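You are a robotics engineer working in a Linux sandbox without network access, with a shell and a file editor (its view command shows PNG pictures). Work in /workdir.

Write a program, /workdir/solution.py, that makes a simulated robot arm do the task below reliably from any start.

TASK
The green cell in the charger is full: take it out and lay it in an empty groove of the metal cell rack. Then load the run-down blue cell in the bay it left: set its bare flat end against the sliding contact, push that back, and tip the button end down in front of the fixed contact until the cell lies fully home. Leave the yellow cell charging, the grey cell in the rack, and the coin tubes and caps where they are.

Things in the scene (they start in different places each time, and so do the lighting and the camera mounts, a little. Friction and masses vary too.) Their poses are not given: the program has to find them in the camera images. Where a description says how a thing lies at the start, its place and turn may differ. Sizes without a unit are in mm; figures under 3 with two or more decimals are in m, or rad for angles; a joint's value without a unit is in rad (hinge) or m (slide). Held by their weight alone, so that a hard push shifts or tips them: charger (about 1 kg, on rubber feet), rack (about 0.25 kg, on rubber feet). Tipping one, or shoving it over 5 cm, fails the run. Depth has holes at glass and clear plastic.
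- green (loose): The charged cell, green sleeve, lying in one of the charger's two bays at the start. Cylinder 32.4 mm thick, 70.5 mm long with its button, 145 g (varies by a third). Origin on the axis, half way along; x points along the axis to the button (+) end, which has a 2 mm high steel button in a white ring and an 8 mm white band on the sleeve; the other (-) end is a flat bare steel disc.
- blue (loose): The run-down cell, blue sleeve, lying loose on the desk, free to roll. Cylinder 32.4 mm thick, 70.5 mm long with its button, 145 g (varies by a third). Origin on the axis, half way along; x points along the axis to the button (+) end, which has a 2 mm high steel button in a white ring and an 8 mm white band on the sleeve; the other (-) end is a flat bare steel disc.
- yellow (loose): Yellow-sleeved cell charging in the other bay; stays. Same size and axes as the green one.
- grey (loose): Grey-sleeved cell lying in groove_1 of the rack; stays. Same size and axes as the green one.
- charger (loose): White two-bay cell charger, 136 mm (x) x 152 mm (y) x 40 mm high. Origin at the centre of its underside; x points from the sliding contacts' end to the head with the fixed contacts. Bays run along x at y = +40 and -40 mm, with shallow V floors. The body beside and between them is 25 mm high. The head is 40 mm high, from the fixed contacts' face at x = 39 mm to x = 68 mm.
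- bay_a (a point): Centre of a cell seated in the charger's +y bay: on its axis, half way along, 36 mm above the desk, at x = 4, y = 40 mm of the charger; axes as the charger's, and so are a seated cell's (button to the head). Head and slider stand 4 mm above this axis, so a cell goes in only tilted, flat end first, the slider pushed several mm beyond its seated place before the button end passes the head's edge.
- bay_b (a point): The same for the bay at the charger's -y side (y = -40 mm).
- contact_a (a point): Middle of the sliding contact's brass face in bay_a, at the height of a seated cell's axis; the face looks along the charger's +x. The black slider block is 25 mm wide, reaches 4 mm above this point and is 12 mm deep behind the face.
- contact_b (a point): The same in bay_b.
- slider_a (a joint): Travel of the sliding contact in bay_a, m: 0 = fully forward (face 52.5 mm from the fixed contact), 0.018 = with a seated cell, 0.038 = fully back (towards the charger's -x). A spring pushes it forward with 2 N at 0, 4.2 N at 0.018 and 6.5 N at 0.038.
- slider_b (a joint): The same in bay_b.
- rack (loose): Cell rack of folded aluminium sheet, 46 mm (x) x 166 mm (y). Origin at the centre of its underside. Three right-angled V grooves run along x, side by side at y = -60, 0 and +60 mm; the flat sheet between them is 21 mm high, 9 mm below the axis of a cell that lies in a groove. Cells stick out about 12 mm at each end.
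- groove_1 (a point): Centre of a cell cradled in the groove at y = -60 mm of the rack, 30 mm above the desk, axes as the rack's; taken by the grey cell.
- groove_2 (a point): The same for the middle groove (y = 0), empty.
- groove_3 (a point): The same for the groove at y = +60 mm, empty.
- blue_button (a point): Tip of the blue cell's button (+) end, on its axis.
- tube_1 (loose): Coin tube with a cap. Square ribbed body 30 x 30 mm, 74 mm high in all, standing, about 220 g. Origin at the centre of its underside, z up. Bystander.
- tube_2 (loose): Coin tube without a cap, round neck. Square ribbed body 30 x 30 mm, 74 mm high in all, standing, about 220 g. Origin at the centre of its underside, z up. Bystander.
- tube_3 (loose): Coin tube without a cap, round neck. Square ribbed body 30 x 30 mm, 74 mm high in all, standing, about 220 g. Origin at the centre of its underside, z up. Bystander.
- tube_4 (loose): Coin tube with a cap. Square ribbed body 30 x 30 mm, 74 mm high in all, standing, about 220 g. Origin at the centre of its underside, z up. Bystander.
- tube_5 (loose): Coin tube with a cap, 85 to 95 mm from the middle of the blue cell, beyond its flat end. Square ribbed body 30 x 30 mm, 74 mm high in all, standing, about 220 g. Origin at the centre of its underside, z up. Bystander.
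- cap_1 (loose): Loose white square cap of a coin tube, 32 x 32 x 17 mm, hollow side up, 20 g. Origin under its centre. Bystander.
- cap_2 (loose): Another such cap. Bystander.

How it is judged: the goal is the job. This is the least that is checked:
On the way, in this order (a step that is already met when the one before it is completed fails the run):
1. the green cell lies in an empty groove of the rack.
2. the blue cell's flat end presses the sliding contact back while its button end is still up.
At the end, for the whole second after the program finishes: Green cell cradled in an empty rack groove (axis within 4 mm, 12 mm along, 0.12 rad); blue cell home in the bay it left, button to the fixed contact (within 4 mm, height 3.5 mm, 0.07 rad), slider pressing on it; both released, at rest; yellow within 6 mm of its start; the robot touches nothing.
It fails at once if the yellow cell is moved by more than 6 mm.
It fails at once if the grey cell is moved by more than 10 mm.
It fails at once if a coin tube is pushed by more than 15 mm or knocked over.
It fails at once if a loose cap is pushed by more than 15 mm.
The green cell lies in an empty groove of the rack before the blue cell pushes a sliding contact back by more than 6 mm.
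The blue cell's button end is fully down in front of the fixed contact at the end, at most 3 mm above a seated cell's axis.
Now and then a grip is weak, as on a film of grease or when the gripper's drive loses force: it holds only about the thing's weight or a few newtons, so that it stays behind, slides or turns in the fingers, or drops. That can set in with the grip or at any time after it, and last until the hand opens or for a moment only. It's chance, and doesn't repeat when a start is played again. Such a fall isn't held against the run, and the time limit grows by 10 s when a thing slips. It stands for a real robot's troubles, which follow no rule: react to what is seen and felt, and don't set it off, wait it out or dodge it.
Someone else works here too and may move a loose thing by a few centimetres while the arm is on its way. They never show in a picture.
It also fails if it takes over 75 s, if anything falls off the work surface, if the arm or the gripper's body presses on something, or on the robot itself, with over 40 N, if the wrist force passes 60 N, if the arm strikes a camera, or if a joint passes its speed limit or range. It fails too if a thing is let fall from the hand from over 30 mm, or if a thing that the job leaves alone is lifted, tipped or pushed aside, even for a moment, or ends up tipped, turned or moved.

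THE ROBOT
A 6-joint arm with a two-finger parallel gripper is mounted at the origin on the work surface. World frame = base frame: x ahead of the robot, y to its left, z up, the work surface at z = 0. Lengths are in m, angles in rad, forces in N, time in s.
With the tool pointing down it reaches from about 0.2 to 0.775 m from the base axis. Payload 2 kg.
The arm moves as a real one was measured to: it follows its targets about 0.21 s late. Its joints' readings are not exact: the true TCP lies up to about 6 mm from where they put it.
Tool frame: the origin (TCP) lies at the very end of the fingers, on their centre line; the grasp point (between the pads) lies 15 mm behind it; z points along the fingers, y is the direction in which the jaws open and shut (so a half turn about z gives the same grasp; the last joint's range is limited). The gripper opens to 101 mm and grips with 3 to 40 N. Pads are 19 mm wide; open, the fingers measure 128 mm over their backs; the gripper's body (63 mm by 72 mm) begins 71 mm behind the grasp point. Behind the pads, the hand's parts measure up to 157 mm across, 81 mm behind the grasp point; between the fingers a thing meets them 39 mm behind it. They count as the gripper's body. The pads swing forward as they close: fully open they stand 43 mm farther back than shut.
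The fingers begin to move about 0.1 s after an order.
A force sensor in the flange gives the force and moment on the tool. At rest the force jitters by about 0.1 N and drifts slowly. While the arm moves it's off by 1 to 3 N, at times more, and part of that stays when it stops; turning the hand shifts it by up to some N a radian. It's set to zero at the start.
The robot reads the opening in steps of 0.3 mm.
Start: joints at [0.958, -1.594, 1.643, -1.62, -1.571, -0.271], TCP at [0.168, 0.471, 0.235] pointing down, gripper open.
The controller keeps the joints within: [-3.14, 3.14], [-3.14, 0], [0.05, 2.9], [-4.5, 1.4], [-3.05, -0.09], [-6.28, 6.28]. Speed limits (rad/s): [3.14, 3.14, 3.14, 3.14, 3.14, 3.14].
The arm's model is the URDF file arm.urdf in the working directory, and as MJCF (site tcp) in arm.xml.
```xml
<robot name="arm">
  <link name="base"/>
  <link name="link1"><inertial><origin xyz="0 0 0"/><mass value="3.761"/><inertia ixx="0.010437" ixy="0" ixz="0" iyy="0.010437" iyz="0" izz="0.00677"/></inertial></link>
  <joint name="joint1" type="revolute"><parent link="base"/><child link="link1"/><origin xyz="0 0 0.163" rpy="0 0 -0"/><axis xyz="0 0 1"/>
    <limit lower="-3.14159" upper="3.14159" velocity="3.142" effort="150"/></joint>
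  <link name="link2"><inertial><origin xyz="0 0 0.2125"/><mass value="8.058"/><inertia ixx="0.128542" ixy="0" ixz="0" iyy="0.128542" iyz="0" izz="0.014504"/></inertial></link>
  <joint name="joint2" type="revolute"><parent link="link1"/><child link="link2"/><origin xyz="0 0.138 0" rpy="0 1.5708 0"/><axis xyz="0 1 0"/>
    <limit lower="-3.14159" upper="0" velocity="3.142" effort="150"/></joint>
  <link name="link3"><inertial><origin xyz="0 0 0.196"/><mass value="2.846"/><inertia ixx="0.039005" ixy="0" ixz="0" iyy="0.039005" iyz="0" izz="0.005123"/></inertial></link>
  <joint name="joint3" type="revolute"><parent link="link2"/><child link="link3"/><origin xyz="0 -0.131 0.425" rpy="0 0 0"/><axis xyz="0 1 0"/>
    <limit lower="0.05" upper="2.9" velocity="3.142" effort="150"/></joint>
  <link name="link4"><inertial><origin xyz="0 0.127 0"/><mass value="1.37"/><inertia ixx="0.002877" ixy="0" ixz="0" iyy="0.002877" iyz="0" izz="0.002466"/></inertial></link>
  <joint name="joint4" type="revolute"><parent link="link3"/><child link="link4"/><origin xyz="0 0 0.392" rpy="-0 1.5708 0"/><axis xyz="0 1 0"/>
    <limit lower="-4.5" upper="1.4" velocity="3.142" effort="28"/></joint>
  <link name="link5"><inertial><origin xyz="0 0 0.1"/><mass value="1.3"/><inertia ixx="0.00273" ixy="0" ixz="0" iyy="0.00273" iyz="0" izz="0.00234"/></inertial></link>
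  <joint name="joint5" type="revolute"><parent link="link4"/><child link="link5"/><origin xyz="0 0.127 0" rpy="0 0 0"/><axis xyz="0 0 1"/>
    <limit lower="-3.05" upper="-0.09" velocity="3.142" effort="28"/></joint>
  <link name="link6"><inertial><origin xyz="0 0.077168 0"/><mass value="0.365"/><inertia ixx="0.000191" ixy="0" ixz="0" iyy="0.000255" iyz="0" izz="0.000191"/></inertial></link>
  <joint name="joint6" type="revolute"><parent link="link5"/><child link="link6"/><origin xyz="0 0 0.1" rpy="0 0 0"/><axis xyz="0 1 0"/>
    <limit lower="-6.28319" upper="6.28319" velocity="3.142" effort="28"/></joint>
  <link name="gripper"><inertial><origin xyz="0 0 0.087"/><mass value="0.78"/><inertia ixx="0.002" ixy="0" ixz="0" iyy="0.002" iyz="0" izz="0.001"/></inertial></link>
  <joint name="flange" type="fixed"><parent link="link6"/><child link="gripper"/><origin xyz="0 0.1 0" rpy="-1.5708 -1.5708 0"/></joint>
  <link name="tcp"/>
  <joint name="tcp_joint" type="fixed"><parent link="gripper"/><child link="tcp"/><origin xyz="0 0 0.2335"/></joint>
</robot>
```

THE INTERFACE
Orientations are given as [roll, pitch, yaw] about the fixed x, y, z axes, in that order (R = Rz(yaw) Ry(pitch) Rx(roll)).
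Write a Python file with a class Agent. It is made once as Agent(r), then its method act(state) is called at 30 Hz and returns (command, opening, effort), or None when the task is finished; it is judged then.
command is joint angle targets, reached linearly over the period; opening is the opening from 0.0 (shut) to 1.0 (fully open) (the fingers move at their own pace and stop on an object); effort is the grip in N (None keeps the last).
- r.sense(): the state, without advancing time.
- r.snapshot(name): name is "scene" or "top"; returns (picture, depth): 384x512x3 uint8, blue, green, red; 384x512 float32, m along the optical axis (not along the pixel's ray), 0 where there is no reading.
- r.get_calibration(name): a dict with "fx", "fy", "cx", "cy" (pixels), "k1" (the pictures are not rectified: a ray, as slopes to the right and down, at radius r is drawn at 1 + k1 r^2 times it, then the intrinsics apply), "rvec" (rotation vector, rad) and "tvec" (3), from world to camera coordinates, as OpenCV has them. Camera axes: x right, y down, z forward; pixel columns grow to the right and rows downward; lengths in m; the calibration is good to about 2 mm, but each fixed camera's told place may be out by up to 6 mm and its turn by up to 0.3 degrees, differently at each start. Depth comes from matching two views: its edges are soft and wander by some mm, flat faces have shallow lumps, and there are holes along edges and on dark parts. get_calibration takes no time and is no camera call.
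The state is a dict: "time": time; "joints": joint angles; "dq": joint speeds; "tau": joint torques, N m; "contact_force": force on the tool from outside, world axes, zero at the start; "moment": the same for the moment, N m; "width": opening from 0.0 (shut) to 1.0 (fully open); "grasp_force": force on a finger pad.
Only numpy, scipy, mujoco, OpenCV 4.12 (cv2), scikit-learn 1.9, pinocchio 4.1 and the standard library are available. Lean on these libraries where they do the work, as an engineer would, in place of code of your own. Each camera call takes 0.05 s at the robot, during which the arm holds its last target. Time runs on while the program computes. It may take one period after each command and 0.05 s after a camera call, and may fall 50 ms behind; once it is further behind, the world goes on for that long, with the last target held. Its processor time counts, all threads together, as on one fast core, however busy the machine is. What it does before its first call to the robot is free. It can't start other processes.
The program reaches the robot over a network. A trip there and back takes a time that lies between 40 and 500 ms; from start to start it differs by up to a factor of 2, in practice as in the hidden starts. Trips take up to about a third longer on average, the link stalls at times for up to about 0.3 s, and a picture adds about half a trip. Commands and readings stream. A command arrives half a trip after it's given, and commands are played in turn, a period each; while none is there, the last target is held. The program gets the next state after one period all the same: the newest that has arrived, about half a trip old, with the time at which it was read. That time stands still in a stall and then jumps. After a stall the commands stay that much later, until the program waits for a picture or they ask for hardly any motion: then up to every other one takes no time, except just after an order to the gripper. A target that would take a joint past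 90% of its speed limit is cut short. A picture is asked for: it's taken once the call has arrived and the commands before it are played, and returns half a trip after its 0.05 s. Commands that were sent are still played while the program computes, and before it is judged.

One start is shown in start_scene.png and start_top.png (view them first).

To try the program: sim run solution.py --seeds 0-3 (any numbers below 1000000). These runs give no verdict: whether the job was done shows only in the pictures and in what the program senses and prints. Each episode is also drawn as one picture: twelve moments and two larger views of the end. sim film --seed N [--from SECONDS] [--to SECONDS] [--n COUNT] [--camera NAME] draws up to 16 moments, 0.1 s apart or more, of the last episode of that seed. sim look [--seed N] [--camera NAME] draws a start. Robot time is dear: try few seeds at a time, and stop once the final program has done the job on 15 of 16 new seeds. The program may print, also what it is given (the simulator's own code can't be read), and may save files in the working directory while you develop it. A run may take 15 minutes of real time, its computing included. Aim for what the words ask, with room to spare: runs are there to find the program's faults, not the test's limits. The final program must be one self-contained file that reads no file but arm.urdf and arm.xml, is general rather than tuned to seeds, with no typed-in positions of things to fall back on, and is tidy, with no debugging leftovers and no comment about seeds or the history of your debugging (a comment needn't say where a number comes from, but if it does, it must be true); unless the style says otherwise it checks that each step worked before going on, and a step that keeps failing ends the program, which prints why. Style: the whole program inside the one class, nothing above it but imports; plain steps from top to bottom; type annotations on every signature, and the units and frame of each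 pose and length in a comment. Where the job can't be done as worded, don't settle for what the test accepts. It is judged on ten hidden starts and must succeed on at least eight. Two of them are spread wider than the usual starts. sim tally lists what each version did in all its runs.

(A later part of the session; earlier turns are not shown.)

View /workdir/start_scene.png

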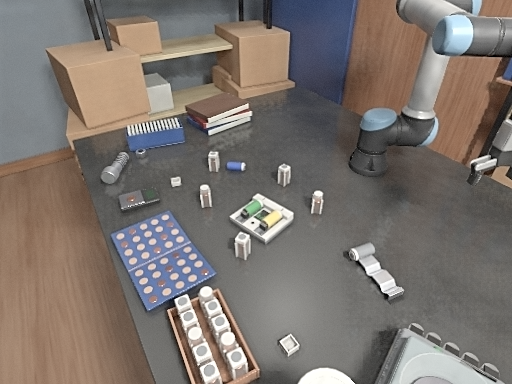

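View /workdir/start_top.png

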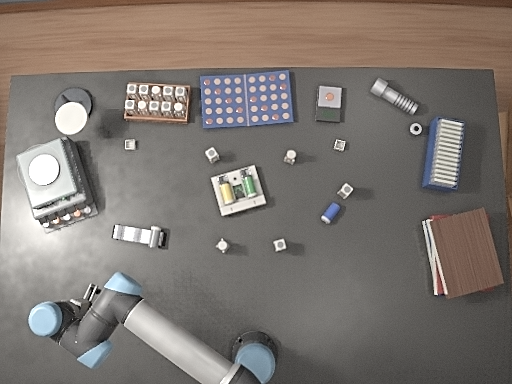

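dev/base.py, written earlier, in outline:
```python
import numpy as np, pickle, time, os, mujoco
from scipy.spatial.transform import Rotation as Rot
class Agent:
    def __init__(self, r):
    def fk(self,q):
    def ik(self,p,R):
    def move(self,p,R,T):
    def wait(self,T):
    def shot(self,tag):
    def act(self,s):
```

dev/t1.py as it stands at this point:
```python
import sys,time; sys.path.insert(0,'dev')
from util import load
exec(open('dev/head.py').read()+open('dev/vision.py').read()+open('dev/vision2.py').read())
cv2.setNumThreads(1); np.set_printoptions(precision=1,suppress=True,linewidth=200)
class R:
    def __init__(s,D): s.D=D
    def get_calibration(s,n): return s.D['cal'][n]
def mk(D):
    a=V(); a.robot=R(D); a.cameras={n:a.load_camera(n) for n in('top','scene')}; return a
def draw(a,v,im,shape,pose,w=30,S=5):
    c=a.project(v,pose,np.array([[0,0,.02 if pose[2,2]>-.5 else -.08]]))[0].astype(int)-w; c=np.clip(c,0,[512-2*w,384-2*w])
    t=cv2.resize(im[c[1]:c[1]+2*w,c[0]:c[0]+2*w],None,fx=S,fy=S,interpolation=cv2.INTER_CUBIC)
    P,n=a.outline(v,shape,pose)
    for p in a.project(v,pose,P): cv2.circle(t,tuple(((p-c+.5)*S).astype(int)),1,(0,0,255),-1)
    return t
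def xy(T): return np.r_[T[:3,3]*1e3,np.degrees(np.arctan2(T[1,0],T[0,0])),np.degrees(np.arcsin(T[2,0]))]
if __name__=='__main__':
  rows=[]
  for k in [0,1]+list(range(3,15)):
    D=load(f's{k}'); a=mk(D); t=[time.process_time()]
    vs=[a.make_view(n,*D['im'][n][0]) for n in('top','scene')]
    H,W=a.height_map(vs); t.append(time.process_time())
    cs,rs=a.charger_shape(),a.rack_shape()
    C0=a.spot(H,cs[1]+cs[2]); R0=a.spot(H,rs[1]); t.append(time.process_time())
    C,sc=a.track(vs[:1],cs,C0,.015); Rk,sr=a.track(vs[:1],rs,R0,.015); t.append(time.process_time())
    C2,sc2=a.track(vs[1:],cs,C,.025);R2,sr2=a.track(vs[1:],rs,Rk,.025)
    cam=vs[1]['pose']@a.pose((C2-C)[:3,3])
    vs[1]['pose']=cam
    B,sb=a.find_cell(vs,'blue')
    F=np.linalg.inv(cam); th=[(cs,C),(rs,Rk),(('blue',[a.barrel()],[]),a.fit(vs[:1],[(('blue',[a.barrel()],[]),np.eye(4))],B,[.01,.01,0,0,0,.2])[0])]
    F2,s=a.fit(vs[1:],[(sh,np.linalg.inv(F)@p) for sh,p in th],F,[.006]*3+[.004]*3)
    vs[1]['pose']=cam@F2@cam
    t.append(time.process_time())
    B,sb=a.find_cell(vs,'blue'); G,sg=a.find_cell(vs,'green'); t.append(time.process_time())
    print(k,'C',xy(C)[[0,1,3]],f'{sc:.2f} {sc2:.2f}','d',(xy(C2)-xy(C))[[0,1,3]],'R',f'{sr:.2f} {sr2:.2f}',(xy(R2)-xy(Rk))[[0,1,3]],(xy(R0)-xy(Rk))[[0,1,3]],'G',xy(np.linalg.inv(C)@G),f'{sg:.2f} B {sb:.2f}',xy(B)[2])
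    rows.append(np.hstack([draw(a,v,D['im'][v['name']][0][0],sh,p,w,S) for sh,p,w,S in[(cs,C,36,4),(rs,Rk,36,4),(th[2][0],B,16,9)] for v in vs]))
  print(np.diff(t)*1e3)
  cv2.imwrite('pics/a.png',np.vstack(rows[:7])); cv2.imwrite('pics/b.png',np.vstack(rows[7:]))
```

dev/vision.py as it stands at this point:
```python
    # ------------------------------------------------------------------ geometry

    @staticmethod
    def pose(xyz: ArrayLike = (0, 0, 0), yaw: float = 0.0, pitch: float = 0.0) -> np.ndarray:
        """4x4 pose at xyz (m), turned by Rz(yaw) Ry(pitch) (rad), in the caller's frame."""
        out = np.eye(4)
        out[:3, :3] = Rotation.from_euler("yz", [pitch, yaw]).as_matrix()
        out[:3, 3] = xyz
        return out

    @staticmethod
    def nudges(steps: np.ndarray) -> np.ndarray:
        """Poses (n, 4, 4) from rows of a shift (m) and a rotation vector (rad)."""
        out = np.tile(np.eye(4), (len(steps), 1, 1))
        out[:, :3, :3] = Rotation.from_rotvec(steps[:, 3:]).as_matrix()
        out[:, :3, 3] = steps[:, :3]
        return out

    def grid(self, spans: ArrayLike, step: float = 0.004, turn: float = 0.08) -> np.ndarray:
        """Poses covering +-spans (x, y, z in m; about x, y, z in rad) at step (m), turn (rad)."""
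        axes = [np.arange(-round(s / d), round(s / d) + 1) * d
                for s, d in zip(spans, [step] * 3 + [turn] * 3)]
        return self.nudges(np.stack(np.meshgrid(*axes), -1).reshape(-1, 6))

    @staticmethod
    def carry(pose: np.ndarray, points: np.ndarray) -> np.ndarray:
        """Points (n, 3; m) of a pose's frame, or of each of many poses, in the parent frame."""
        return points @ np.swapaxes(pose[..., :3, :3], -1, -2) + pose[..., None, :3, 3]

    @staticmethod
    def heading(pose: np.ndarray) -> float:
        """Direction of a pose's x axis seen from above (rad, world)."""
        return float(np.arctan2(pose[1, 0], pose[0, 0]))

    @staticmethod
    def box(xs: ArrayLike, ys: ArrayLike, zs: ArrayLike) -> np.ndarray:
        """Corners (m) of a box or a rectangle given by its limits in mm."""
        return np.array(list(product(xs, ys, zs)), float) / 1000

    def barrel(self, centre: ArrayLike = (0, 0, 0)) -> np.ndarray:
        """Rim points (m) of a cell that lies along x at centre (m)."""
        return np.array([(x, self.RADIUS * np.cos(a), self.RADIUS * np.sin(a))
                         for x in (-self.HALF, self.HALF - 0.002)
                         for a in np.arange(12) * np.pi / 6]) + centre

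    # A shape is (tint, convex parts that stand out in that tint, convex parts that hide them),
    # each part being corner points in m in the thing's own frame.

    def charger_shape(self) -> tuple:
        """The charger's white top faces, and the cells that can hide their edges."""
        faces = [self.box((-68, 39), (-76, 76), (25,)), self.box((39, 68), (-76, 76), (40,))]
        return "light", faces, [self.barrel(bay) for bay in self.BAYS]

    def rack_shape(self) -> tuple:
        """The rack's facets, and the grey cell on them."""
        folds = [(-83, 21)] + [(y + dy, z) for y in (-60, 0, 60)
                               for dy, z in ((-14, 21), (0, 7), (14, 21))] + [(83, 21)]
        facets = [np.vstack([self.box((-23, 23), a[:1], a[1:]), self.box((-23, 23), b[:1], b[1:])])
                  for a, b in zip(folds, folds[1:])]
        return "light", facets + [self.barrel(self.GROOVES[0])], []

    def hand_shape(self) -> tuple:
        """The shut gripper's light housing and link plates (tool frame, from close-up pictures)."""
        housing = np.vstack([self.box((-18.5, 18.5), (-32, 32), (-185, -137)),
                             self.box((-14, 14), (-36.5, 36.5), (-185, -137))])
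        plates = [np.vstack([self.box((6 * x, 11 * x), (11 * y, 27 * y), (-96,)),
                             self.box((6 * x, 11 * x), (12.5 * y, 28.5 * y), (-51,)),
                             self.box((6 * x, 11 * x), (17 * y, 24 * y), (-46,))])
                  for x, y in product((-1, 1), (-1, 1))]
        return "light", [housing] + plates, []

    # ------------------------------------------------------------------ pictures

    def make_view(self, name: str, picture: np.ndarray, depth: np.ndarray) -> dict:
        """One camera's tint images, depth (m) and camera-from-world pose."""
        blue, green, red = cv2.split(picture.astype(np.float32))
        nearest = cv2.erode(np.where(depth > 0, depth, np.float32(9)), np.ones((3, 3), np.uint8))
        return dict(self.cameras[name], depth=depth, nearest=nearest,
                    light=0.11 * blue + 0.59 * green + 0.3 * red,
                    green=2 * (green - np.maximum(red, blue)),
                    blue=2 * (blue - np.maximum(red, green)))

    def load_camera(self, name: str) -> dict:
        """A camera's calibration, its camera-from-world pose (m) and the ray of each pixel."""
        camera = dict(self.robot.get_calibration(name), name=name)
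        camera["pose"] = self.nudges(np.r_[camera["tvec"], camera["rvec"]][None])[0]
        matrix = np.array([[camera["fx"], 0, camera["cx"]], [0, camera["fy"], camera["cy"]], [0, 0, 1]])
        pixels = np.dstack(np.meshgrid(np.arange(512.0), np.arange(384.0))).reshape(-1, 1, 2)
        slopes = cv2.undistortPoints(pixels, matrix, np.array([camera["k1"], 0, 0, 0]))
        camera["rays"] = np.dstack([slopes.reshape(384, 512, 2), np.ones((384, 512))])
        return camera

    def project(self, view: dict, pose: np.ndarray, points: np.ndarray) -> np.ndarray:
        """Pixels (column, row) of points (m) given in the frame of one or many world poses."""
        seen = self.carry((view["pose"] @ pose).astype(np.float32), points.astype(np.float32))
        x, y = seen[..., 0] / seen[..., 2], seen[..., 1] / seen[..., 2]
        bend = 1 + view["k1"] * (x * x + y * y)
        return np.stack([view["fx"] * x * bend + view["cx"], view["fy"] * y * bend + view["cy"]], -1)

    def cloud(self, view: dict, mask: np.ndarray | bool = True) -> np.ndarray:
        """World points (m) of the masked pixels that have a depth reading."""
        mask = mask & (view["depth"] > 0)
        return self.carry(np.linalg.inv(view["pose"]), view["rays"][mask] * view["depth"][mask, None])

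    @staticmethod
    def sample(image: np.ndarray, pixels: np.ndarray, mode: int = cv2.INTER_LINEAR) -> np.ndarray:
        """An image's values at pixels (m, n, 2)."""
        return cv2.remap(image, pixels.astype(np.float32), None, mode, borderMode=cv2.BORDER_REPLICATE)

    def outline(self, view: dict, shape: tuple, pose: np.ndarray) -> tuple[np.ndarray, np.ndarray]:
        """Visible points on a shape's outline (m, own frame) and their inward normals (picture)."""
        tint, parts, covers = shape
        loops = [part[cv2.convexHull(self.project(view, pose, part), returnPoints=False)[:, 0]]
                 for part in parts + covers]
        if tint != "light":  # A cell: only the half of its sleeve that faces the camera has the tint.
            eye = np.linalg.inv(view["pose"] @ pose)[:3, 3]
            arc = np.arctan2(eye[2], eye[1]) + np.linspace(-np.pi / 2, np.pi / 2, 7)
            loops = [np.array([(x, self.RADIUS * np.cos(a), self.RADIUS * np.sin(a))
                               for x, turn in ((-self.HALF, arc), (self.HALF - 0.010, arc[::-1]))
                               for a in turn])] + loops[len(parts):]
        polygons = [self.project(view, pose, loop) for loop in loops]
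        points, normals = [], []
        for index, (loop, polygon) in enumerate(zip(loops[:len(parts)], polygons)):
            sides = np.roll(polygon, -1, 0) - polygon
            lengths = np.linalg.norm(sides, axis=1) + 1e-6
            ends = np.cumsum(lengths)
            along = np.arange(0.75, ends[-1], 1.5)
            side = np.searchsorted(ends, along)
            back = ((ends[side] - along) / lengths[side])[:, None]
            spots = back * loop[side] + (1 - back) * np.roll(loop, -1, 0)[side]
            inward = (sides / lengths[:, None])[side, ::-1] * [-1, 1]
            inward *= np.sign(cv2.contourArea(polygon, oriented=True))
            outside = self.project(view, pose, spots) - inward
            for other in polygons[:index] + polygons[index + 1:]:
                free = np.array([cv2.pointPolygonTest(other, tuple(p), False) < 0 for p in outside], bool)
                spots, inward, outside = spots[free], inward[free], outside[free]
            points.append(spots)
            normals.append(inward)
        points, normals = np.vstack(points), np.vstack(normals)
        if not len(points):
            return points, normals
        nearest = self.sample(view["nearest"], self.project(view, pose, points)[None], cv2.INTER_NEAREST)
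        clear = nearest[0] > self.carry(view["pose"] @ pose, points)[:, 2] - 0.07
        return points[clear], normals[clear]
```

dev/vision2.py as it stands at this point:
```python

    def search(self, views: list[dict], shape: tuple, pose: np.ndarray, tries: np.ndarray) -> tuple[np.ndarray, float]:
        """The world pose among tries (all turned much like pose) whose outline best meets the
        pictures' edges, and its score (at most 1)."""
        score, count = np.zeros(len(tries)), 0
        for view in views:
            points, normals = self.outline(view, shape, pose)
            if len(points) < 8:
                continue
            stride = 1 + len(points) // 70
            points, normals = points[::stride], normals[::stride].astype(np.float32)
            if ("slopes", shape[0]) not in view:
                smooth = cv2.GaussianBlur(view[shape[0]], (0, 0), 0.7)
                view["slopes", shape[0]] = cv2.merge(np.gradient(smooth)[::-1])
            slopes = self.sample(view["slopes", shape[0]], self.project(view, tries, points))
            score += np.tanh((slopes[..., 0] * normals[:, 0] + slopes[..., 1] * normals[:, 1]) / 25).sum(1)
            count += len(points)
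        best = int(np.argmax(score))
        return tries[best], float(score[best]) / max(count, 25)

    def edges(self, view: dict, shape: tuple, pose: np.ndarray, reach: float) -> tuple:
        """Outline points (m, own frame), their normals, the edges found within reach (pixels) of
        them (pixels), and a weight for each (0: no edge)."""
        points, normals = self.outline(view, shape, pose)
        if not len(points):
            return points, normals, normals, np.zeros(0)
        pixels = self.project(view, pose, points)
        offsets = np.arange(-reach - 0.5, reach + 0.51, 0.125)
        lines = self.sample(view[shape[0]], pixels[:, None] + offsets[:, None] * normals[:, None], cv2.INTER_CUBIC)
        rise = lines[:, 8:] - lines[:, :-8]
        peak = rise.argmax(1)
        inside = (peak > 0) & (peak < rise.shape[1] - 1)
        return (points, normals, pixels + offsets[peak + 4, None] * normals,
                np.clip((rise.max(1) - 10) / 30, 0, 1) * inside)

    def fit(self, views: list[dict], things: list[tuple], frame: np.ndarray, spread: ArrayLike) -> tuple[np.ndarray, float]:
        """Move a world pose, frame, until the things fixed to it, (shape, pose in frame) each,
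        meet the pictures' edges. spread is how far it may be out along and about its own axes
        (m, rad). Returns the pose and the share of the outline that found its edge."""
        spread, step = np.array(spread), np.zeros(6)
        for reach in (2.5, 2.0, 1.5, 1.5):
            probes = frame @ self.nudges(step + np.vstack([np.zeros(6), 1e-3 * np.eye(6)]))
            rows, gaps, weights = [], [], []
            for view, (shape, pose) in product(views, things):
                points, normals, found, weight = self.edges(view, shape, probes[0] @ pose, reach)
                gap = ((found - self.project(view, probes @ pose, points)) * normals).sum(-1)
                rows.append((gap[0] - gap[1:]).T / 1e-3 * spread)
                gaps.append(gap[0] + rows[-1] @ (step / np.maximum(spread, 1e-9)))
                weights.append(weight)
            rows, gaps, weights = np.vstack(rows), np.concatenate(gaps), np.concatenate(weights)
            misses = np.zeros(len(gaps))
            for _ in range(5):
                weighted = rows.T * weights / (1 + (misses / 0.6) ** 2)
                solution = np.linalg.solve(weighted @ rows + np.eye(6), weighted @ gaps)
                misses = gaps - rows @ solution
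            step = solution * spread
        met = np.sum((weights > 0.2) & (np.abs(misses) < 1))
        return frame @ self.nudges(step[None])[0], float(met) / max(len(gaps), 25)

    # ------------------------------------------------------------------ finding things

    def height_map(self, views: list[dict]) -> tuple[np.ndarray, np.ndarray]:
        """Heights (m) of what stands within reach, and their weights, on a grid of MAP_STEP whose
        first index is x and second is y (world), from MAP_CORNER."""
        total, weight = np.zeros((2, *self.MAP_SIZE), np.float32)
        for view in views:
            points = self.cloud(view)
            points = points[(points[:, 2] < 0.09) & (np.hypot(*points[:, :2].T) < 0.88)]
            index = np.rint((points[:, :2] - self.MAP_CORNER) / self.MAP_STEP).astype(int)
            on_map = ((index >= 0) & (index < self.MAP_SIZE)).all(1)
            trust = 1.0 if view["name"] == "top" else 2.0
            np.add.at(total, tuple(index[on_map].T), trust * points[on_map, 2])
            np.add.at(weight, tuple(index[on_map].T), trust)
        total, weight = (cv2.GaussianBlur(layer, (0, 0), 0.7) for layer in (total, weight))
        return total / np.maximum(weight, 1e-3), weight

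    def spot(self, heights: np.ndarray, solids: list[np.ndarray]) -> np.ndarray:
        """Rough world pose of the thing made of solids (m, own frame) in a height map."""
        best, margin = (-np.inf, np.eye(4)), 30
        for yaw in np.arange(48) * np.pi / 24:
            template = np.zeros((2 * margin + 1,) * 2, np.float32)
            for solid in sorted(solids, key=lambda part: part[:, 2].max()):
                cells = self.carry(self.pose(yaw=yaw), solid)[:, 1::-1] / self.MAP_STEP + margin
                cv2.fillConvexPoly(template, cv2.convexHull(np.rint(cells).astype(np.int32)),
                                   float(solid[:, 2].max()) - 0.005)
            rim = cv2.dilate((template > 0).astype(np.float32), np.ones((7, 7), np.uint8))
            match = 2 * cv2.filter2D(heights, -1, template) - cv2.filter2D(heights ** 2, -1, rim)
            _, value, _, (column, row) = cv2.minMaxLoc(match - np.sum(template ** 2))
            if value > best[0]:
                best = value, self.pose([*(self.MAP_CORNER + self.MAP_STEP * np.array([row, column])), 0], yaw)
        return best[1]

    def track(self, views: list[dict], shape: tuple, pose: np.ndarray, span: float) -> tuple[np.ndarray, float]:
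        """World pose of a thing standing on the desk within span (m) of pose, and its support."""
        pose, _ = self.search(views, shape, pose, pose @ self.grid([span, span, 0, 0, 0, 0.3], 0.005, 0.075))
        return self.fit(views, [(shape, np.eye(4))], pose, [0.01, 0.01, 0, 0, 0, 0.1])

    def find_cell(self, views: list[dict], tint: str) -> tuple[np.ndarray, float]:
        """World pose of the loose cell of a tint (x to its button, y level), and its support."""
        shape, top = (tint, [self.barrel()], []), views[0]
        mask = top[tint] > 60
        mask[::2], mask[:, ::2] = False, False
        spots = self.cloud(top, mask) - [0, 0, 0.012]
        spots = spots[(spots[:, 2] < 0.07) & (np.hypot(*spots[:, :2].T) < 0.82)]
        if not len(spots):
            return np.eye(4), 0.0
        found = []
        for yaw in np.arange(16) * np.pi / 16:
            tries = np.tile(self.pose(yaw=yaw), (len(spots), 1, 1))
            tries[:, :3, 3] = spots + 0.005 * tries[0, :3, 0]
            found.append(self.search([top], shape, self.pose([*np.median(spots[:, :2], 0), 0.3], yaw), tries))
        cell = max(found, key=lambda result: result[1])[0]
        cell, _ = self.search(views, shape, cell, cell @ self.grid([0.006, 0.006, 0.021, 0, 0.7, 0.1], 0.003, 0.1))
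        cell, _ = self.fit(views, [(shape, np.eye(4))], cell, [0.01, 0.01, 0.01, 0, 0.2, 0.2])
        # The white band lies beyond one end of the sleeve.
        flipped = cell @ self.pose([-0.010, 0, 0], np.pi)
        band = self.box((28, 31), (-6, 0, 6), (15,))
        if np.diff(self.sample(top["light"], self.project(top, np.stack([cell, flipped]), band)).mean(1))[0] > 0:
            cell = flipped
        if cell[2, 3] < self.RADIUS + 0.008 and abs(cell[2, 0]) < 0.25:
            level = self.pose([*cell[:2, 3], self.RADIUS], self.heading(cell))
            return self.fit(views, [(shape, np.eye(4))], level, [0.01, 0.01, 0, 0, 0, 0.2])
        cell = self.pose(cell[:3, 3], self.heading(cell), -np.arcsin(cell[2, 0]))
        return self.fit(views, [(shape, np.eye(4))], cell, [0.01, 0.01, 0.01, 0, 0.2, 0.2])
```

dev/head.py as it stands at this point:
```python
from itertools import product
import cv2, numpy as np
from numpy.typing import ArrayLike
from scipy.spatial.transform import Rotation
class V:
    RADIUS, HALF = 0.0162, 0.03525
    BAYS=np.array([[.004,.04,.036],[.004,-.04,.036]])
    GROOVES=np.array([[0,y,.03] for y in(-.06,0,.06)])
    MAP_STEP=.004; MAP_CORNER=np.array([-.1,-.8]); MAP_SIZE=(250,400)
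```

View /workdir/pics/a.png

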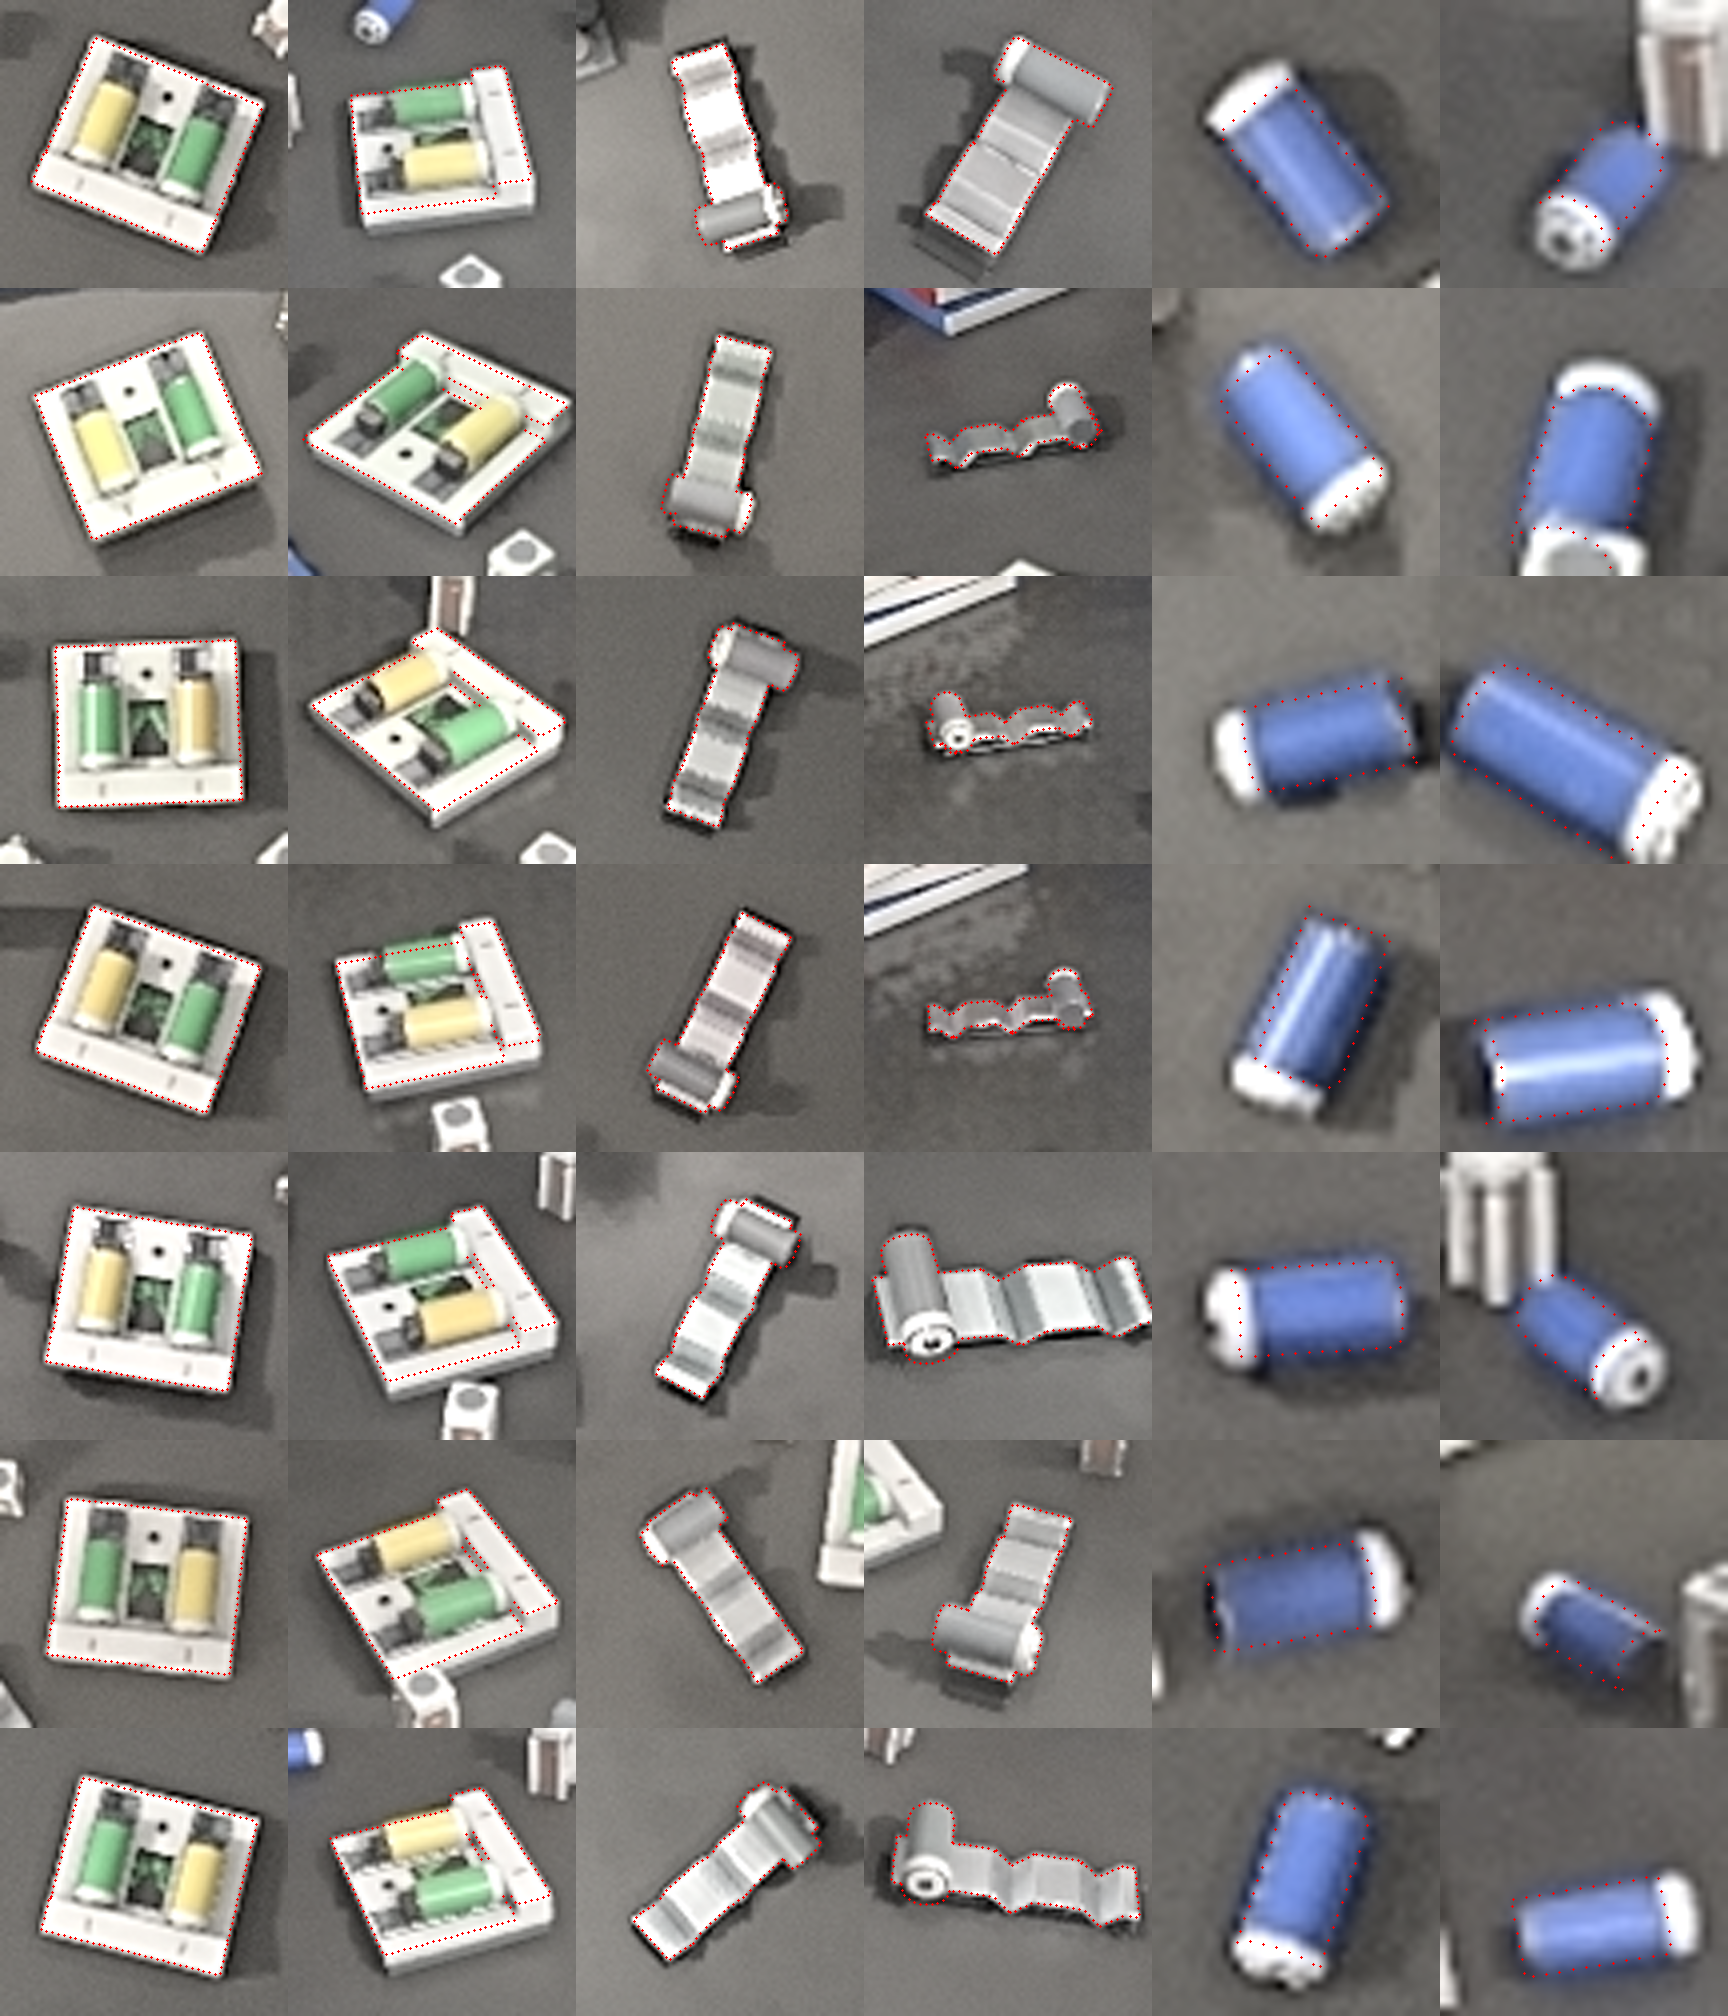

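```bash
cd /workdir; cat > dev/t2.py <<'E'
exec(open('dev/t1.py').read().split("if __name__")[0])
rows=[]
for k,n,(x,y) in((4,'scene',(347,241)),(4,'top',(159,232)),(4,'top',(256,173)),(4,'scene',(228,200)),(6,'top',(353,215))):
    D=load(f's{k}'); im=D['im'][n][0][0][y-18:y+18,x-18:x+18].astype(np.float32); b,g,r=cv2.split(im)
    isg=abs(x-240)<20
    c=(g-(r+b)/2) if isg else b-(r+g)/2
    L=[im]+[np.dstack([u]*3) for u in(.11*b+.59*g+.3*r,c*2+40,c/(b+g+r+30)*900+40)]
    rows.append(cv2.resize(np.clip(np.hstack(L),0,255).astype(np.uint8),None,fx=9,fy=9,interpolation=cv2.INTER_NEAREST))
cv2.imwrite('pics/a.png',np.vstack(rows))
h=np.random.rand(125,200).astype(np.float32);t=np.random.rand(31,31).astype(np.float32)
for f in(lambda:cv2.filter2D(h,-1,t),lambda:cv2.matchTemplate(h,t,cv2.TM_CCORR)):
    t0=time.process_time(); [f() for i in range(20)]; print((time.process_time()-t0)*50)
E
python dev/t2.py
```

View /workdir/pics/a.png

```text
8.901659149999997
0.2503856500000068
```

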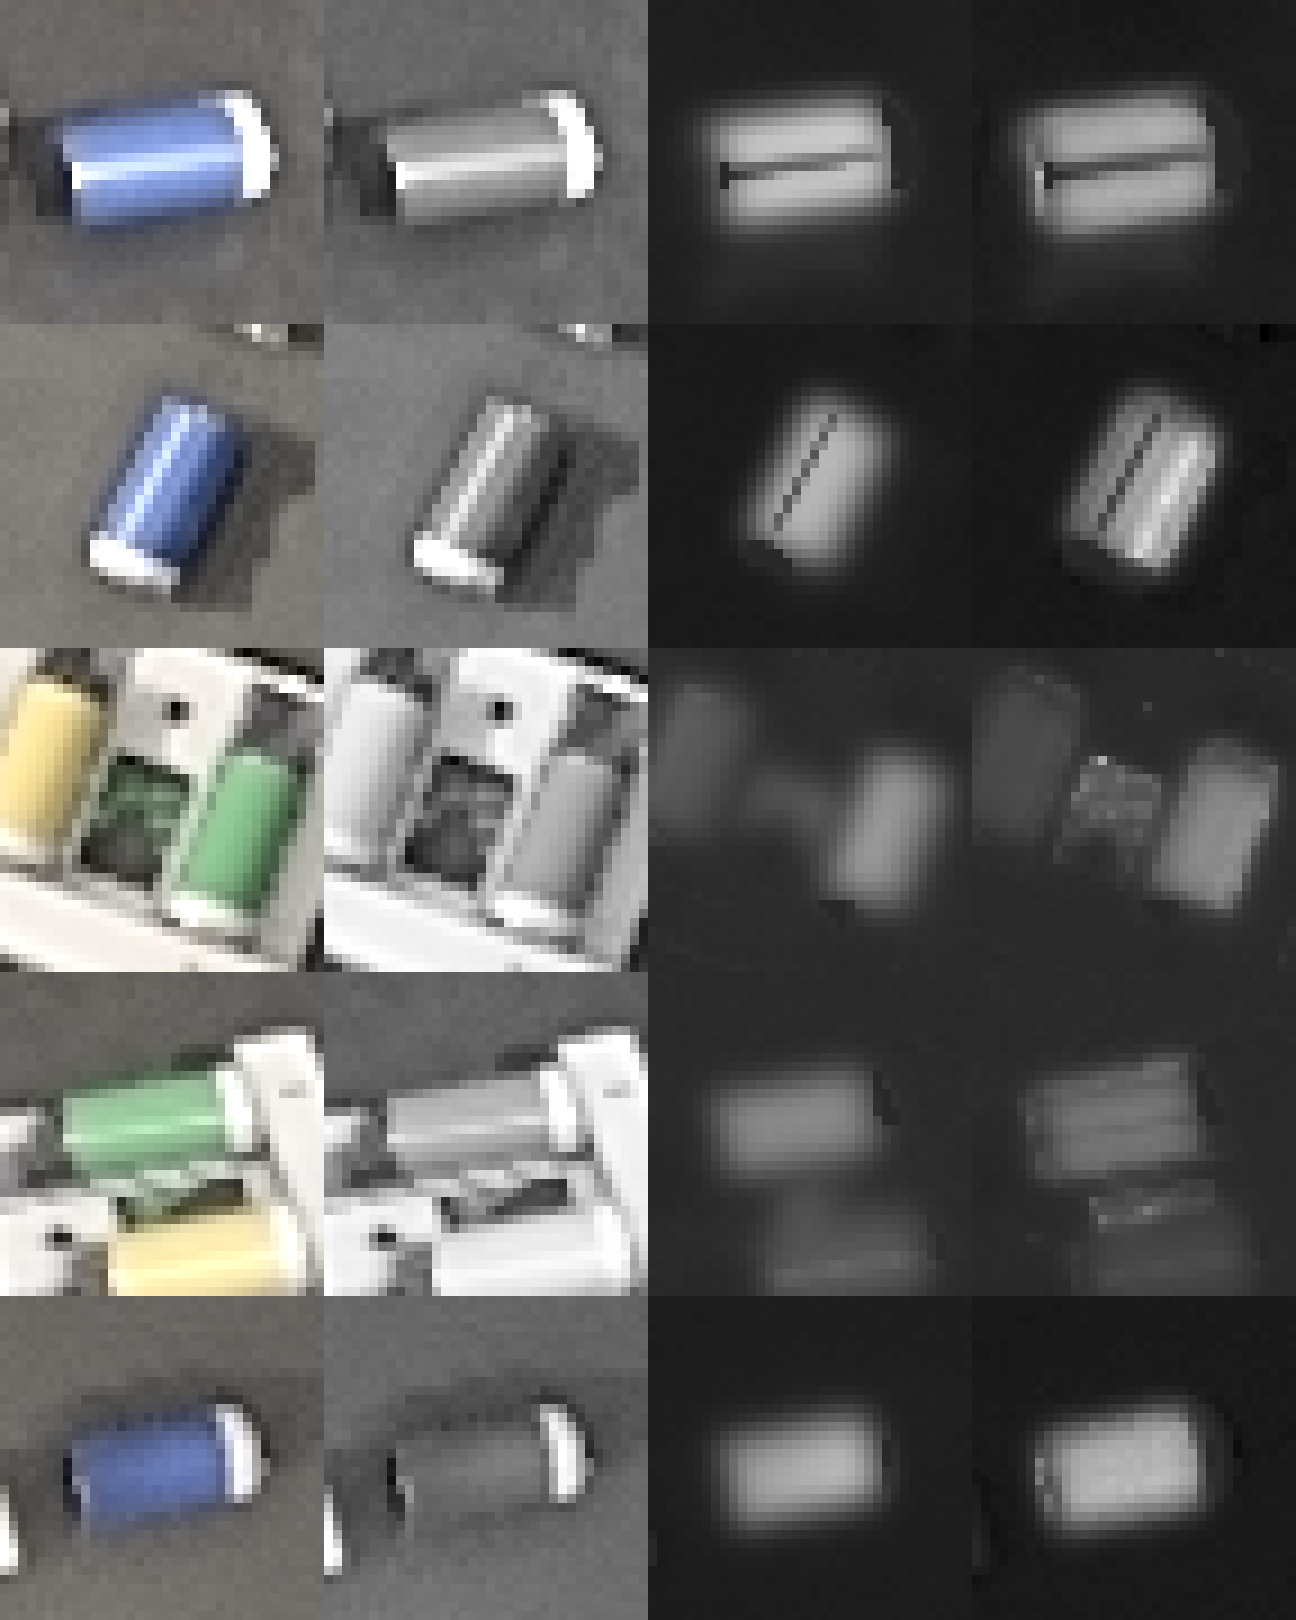

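```bash
cd /workdir; python - <<'E'
s=open('dev/vision.py').read()
a=s.index("        blue, green, red = cv2.split"); b=s.index("    def load_camera")
s=s[:a]+'''        blue, green, red = cv2.split(picture.astype(np.float32))
        square = np.ones((3, 3), np.uint8)
        light = 0.11 * blue + 0.59 * green + 0.3 * red
        view = dict(self.cameras[name], depth=depth, light=light,
                    nearest=cv2.erode(np.where(depth > 0, depth, np.float32(9)), square))
        gain = 3 * (130 / cv2.GaussianBlur(light + 10, (0, 0), 1.3)) ** self.POW
        for tint, excess in (("green", green - np.maximum(red, blue)), ("blue", blue - np.maximum(red, green))):
            unglared = cv2.morphologyEx(excess, cv2.MORPH_CLOSE, square)
            view[tint] = cv2.GaussianBlur(unglared * gain, (0, 0), 0.7)
        return view

'''+s[b:]
a=s.index("    def charger_shape"); b=s.index("    def rack_shape")
s=s[:a]+'''    def charger_shape(self) -> tuple:
        """The charger's body and head, and the cells that can hide their edges."""
        solids = [self.box((-68, 68), (-76, 76), (self.Z0, 25)), self.box((39, 68), (-76, 76), (25, 40))]
        return "light", solids, [self.barrel(bay) for bay in self.BAYS]

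'''+s[b:]
open('dev/vision.py','w').write(s)
s=open('dev/vision2.py').read()
a=s.index("        best, margin = (-np.inf"); b=s.index("    def track")
s=s[:a]+'''        best, margin = (np.inf, np.eye(4)), 23
        for yaw in np.arange(40) * np.pi / 20:
            template = np.zeros((2 * margin + 1,) * 2, np.float32)
            for solid in sorted(solids, key=lambda part: part[:, 2].max()):
                cells = self.carry(self.pose(yaw=yaw), solid)[:, 1::-1] / self.MAP_STEP + margin
                cv2.fillConvexPoly(template, cv2.convexHull(np.rint(cells).astype(np.int32)),
                                   float(solid[:, 2].max()) - 0.005)
            area = cv2.dilate((template > 0).astype(np.float32), np.ones((5, 5), np.uint8))
            misfit = (cv2.matchTemplate(heights ** 2, area, cv2.TM_CCORR) + np.sum(template ** 2)
                      - 2 * cv2.matchTemplate(heights, template, cv2.TM_CCORR)) / area.sum()
            value, _, corner, _ = cv2.minMaxLoc(misfit)
            if value < best[0]:
                centre = self.MAP_CORNER + self.MAP_STEP * (np.array(corner[::-1]) + margin)
                best = value, self.pose([*centre, 0], yaw)
        return best[1]

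'''+s[b:]
open('dev/vision2.py','w').write(s)
s=open('dev/head.py').read().replace("MAP_STEP=.004; MAP_CORNER=np.array([-.1,-.8]); MAP_SIZE=(250,400)","MAP_STEP=.005; MAP_CORNER=np.array([-.1,-.8]); MAP_SIZE=(200,320); POW=.5; Z0=2")
open('dev/head.py','w').write(s)
E
cat > dev/t3.py <<'E'
exec(open('dev/t1.py').read().split("if __name__")[0])
I=np.eye(4); ks=[0,1]+list(range(3,15)); Ds=[load(f's{k}') for k in ks]; As=[mk(D) for D in Ds]
flat=[.01,.01,0,0,0,.1]
res={}
for a,D in zip(As,Ds):
    vs=[a.make_view(n,*D['im'][n][0]) for n in('top','scene')]; t0=time.process_time()
    H,W=a.height_map(vs); cs,rs=a.charger_shape(),a.rack_shape()
    C0=a.spot(H,cs[1]+cs[2]); R0=a.spot(H,rs[1]); t1=time.process_time()-t0
    a.C,_=a.track(vs[:1],cs,C0,.02); a.Rk,sr=a.track(vs[:1],rs,R0,.02); print(f'{t1:.2f} {_:.2f} {sr:.2f}',end='; ')
print()
faces=("light",[a.box((-68, 39), (-76, 76), (25,)), a.box((39, 68), (-76, 76), (40,))],cs[2])
for POW in(0,.5,1):
  V.POW=POW
  for i,n in enumerate(('top','scene')):
    out=[]
    for a,D in zip(As,Ds):
        v=a.make_view(n,*D['im'][n][0]); gs=('green',[a.barrel()],[])
        cand=[a.search([v],gs,a.C@a.pose(b),a.C@a.pose(b)@a.grid([.02,.02,0,0,0,0])) for b in a.BAYS]; j=int(cand[1][1]>cand[0][1])
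        G,sg=a.fit([v],[(gs,I)],cand[j][0],flat); row=[sg*100]
        for z0 in(0,3,12,None,'both'):
            V.Z0=z0 if isinstance(z0,int) else 2
            th=[(faces,I)] if z0 is None else [(a.charger_shape(),I)]+([(faces,I)] if z0=='both' else [])
            C,s=a.fit([v],th,G@a.pose(-a.BAYS[j])@a.pose(yaw=a.heading(np.linalg.inv(G)@a.C)),flat)
            row+=list((xy(np.linalg.inv(C)@G)[[0,1,3]]-np.r_[a.BAYS[j][:2]*1e3,0]))
        out.append(row)
    out=np.array(out); print(POW,n,'\n',out.mean(0),'\n',out.std(0))
E
OMP_NUM_THREADS=1 python dev/t3.py
```

```text
0.36 0.96 0.93; 0.26 0.99 0.90; 0.31 1.00 1.00; 0.27 0.99 0.96; 0.27 0.97 0.85; 0.30 0.97 0.99; 0.27 0.99 0.95; 0.25 0.99 0.97; 0.26 1.00 0.88; 0.26 1.00 0.88; 0.25 0.99 0.99; 0.25 0.99 0.95; 0.26 1.00 0.98; 0.27 1.00 0.96; 
0 top 
 [81.7  0.4 -0.5 -0.5  0.2 -0.6 -0.4 -0.3 -0.6 -0.4 -1.5 -0.7 -0.4 -0.2 -0.6 -0.5] 
 [6.5 1.4 0.7 0.6 1.3 0.7 0.6 1.3 0.7 0.6 1.1 0.8 0.6 1.1 0.7 0.6]
0 scene 
 [83.5 -3.1 -3.3  0.8 -3.5 -3.3  0.8 -2.4  0.3  0.8 -0.7  2.1  0.7 -1.8  0.8  0.9] 
 [6.6 1.1 4.5 1.  1.6 3.4 1.1 0.6 1.2 1.  1.8 2.2 1.1 0.6 1.3 1. ]
0.5 top 
 [81.3 -0.7 -0.4 -0.2 -0.9 -0.4 -0.2 -1.4 -0.4 -0.2 -2.6 -0.5 -0.2 -1.3 -0.5 -0.2] 
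 [4.1 0.8 0.6 0.5 0.9 0.6 0.5 0.9 0.6 0.5 0.7 0.6 0.5 0.6 0.6 0.5]
0.5 scene 
 [78.5 -3.4 -2.8  0.5 -4.  -2.9  0.4 -2.8  0.8  0.5 -1.1  2.6  0.4 -2.2  1.2  0.5] 
 [6.5 0.9 4.  0.8 1.8 3.  0.6 0.7 1.9 0.7 1.9 2.  1.  0.7 1.7 0.7]
1 top 
 [79.7 -1.2 -0.4 -0.2 -1.5 -0.4 -0.2 -2.  -0.4 -0.2 -3.1 -0.5 -0.2 -1.8 -0.4 -0.2] 
 [9.8 0.8 0.5 0.5 0.9 0.5 0.5 0.9 0.5 0.4 0.8 0.5 0.5 0.7 0.5 0.4]
1 scene 
 [70.6 -3.8 -2.2  0.3 -4.1 -1.8  0.2 -3.3  1.4  0.3 -1.6  3.1  0.2 -2.7  1.8  0.3] 
 [9.  1.  3.5 0.6 1.6 2.7 0.7 0.7 2.6 0.5 1.8 2.2 0.8 0.6 2.4 0.5]
```

```bash
cd /workdir; sed -i 's/POW=.5/POW=.3/' dev/head.py; sed -i 's/self.HALF - 0.010, arc/self.HALF - 0.012, arc/' dev/vision.py; cat > dev/t4.py <<'E'
exec(open('dev/t1.py').read().split("if __name__")[0])
import base; K=base.Agent(None)
I=np.eye(4); flat=[.01,.01,0,0,0,.1]
D=load('e1'); a=mk(D); views=lambda sh:[a.make_view(n,*sh['im'][n]) for n in('top','scene')]
vs=views(D['shots'][0]); H,W=a.height_map(vs); cs,rs=a.charger_shape(),a.rack_shape()
faces=("light",[a.box((-68, 39), (-76, 76), (25,)), a.box((39, 68), (-76, 76), (40,))],cs[2])
C,_=a.track(vs[:1],cs,a.spot(H,cs[1]+cs[2]),.02); C,_=a.fit(vs[:1],[(cs,I),(faces,I)],C,flat); Rk,_=a.track(vs[:1],rs,a.spot(H,rs[1]),.02)
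gs=('green',[a.barrel()],[]);bs=('blue',[a.barrel()],[])
B,_=a.find_cell(vs[:1],'blue'); B=a.fit(vs[:1],[(bs,I)],a.pose([*B[:2,3],.0162],a.heading(B)),flat)[0]
G=C@a.pose(a.BAYS[0]); G2,_=a.search(vs[1:],gs,G,G@a.grid([.025,.025,0,0,0,0],.002))
cam=vs[1]['pose']@a.pose((G2-G)[:3,3]); vs[1]['pose']=cam; F=np.linalg.inv(cam)
th=[(cs,C),(faces,C),(gs,G),(rs,Rk),(bs,B)]
F2,s=a.fit(vs[1:],[(sh,cam@p) for sh,p in th],F,[.006]*3+[.004]*3); a.cameras['scene']['pose']=cam@F2@cam; print(s,xy(cam@F2))
hs=a.hand_shape(); rows=[]
for sh in D['shots'][1:]+load('e2')['shots'][1:]:
    if abs(sh['s']['width'])>.02: continue
    vs=views(sh); p,R=K.fk(sh['s']['joints']); T=np.eye(4);T[:3,:3]=R;T[:3,3]=p; t0=time.process_time()
    T1,sc=a.search(vs,hs,T,T@a.grid([.018]*3+[0]*3,.003)); T2,s=a.fit(vs,[(hs,I)],T1,[.006]*3+[0]*3)
    print(sh['tag'],(T2-T)[:3,3]*1e3,sc,s,time.process_time()-t0,[round(a.fit([v],[(hs,I)],T2,[0]*6)[1],2) for v in vs])
    rows.append(np.vstack([draw(a,v,sh['im'][v['name']][0],hs,T2,36,6) for v in vs]))
cv2.imwrite('pics/a.png',np.hstack(rows[:4]))
E
OMP_NUM_THREADS=1 python dev/t4.py
```

View /workdir/pics/a.png

```text
0.8092783505154639 [-0.8 -0.  -6.2 -0.2 -0.1]
lean shut [ 3.1  0.1 -2.6] 0.5755914109093803 0.6380090497737556 0.04948178899999989 [0.61, 0.72]
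desk lean shut [ 3.9  0.7 -2.2] 0.6515982638123214 0.7405405405405405 0.042055238000000106 [0.73, 0.76]
touch [ 2.9  1.  -2.4] 0.3693133280827449 0.5229357798165137 0.05889098700000006 [0.32, 0.53]
-90 shut [ 5.1 -3.1  4.3] 0.7522699248115972 0.7986577181208053 0.07740376199999988 [0.61, 0.82]
0 shut [ 7.4 -1.  -5.6] 0.6482176821455996 0.74 0.07115001099999985 [0.61, 0.77]
90 shut [ 5.1 -3.   4.1] 0.7511858153111727 0.7694915254237288 0.0679581800000002 [0.63, 0.81]
180 shut [ 7.4 -1.  -5.6] 0.6519229412078857 0.7363896848137536 0.051784623000000085 [0.61, 0.77]
```

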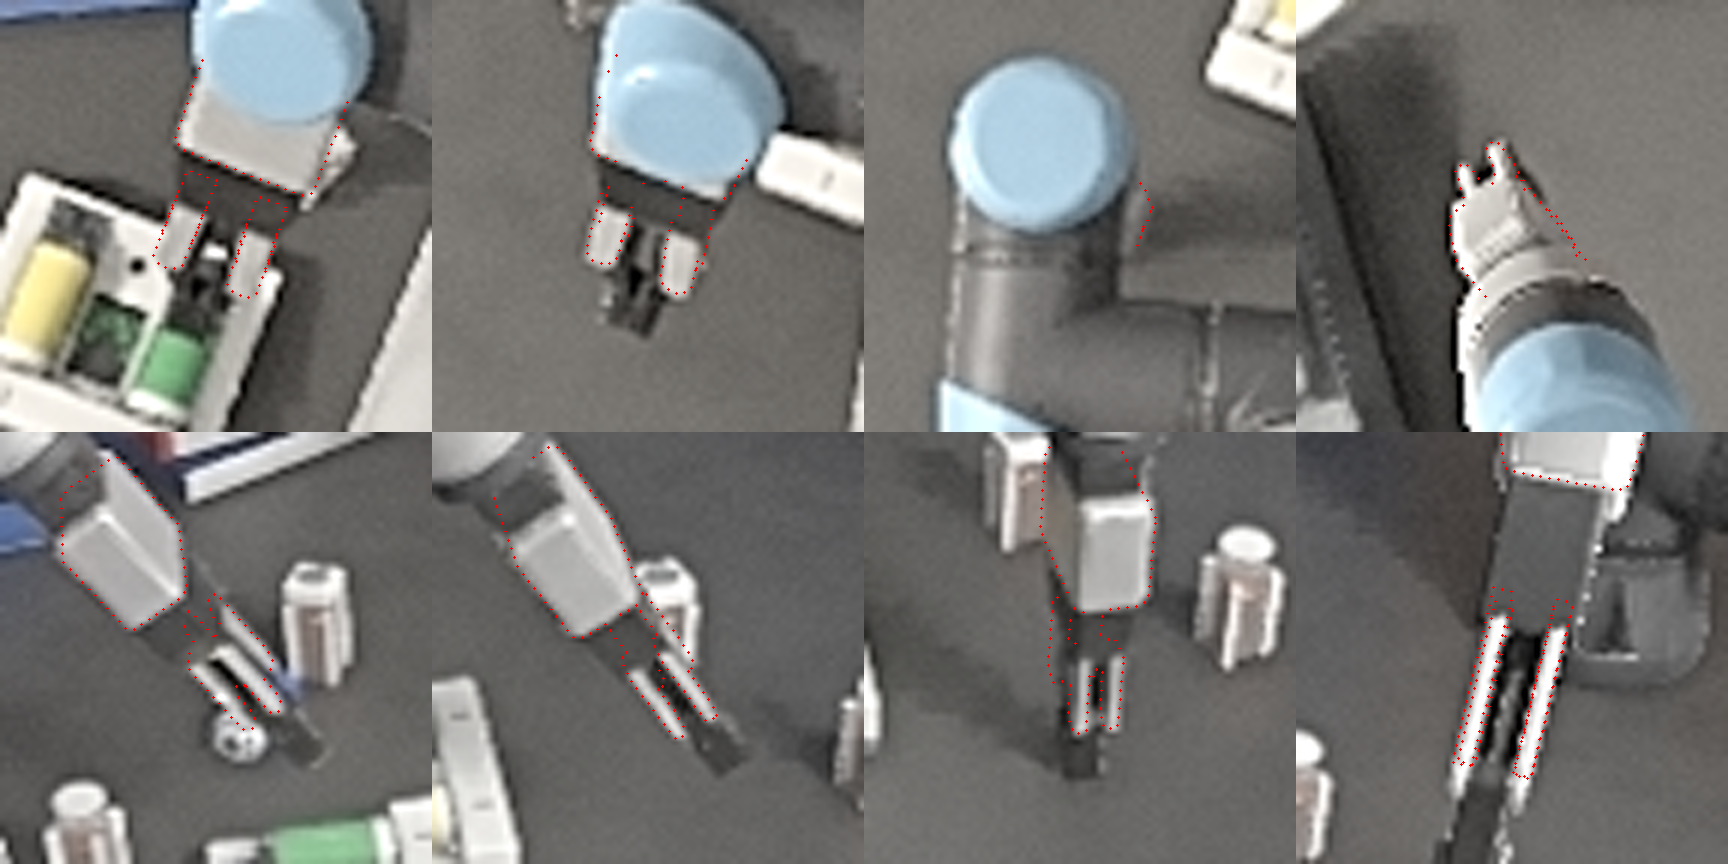

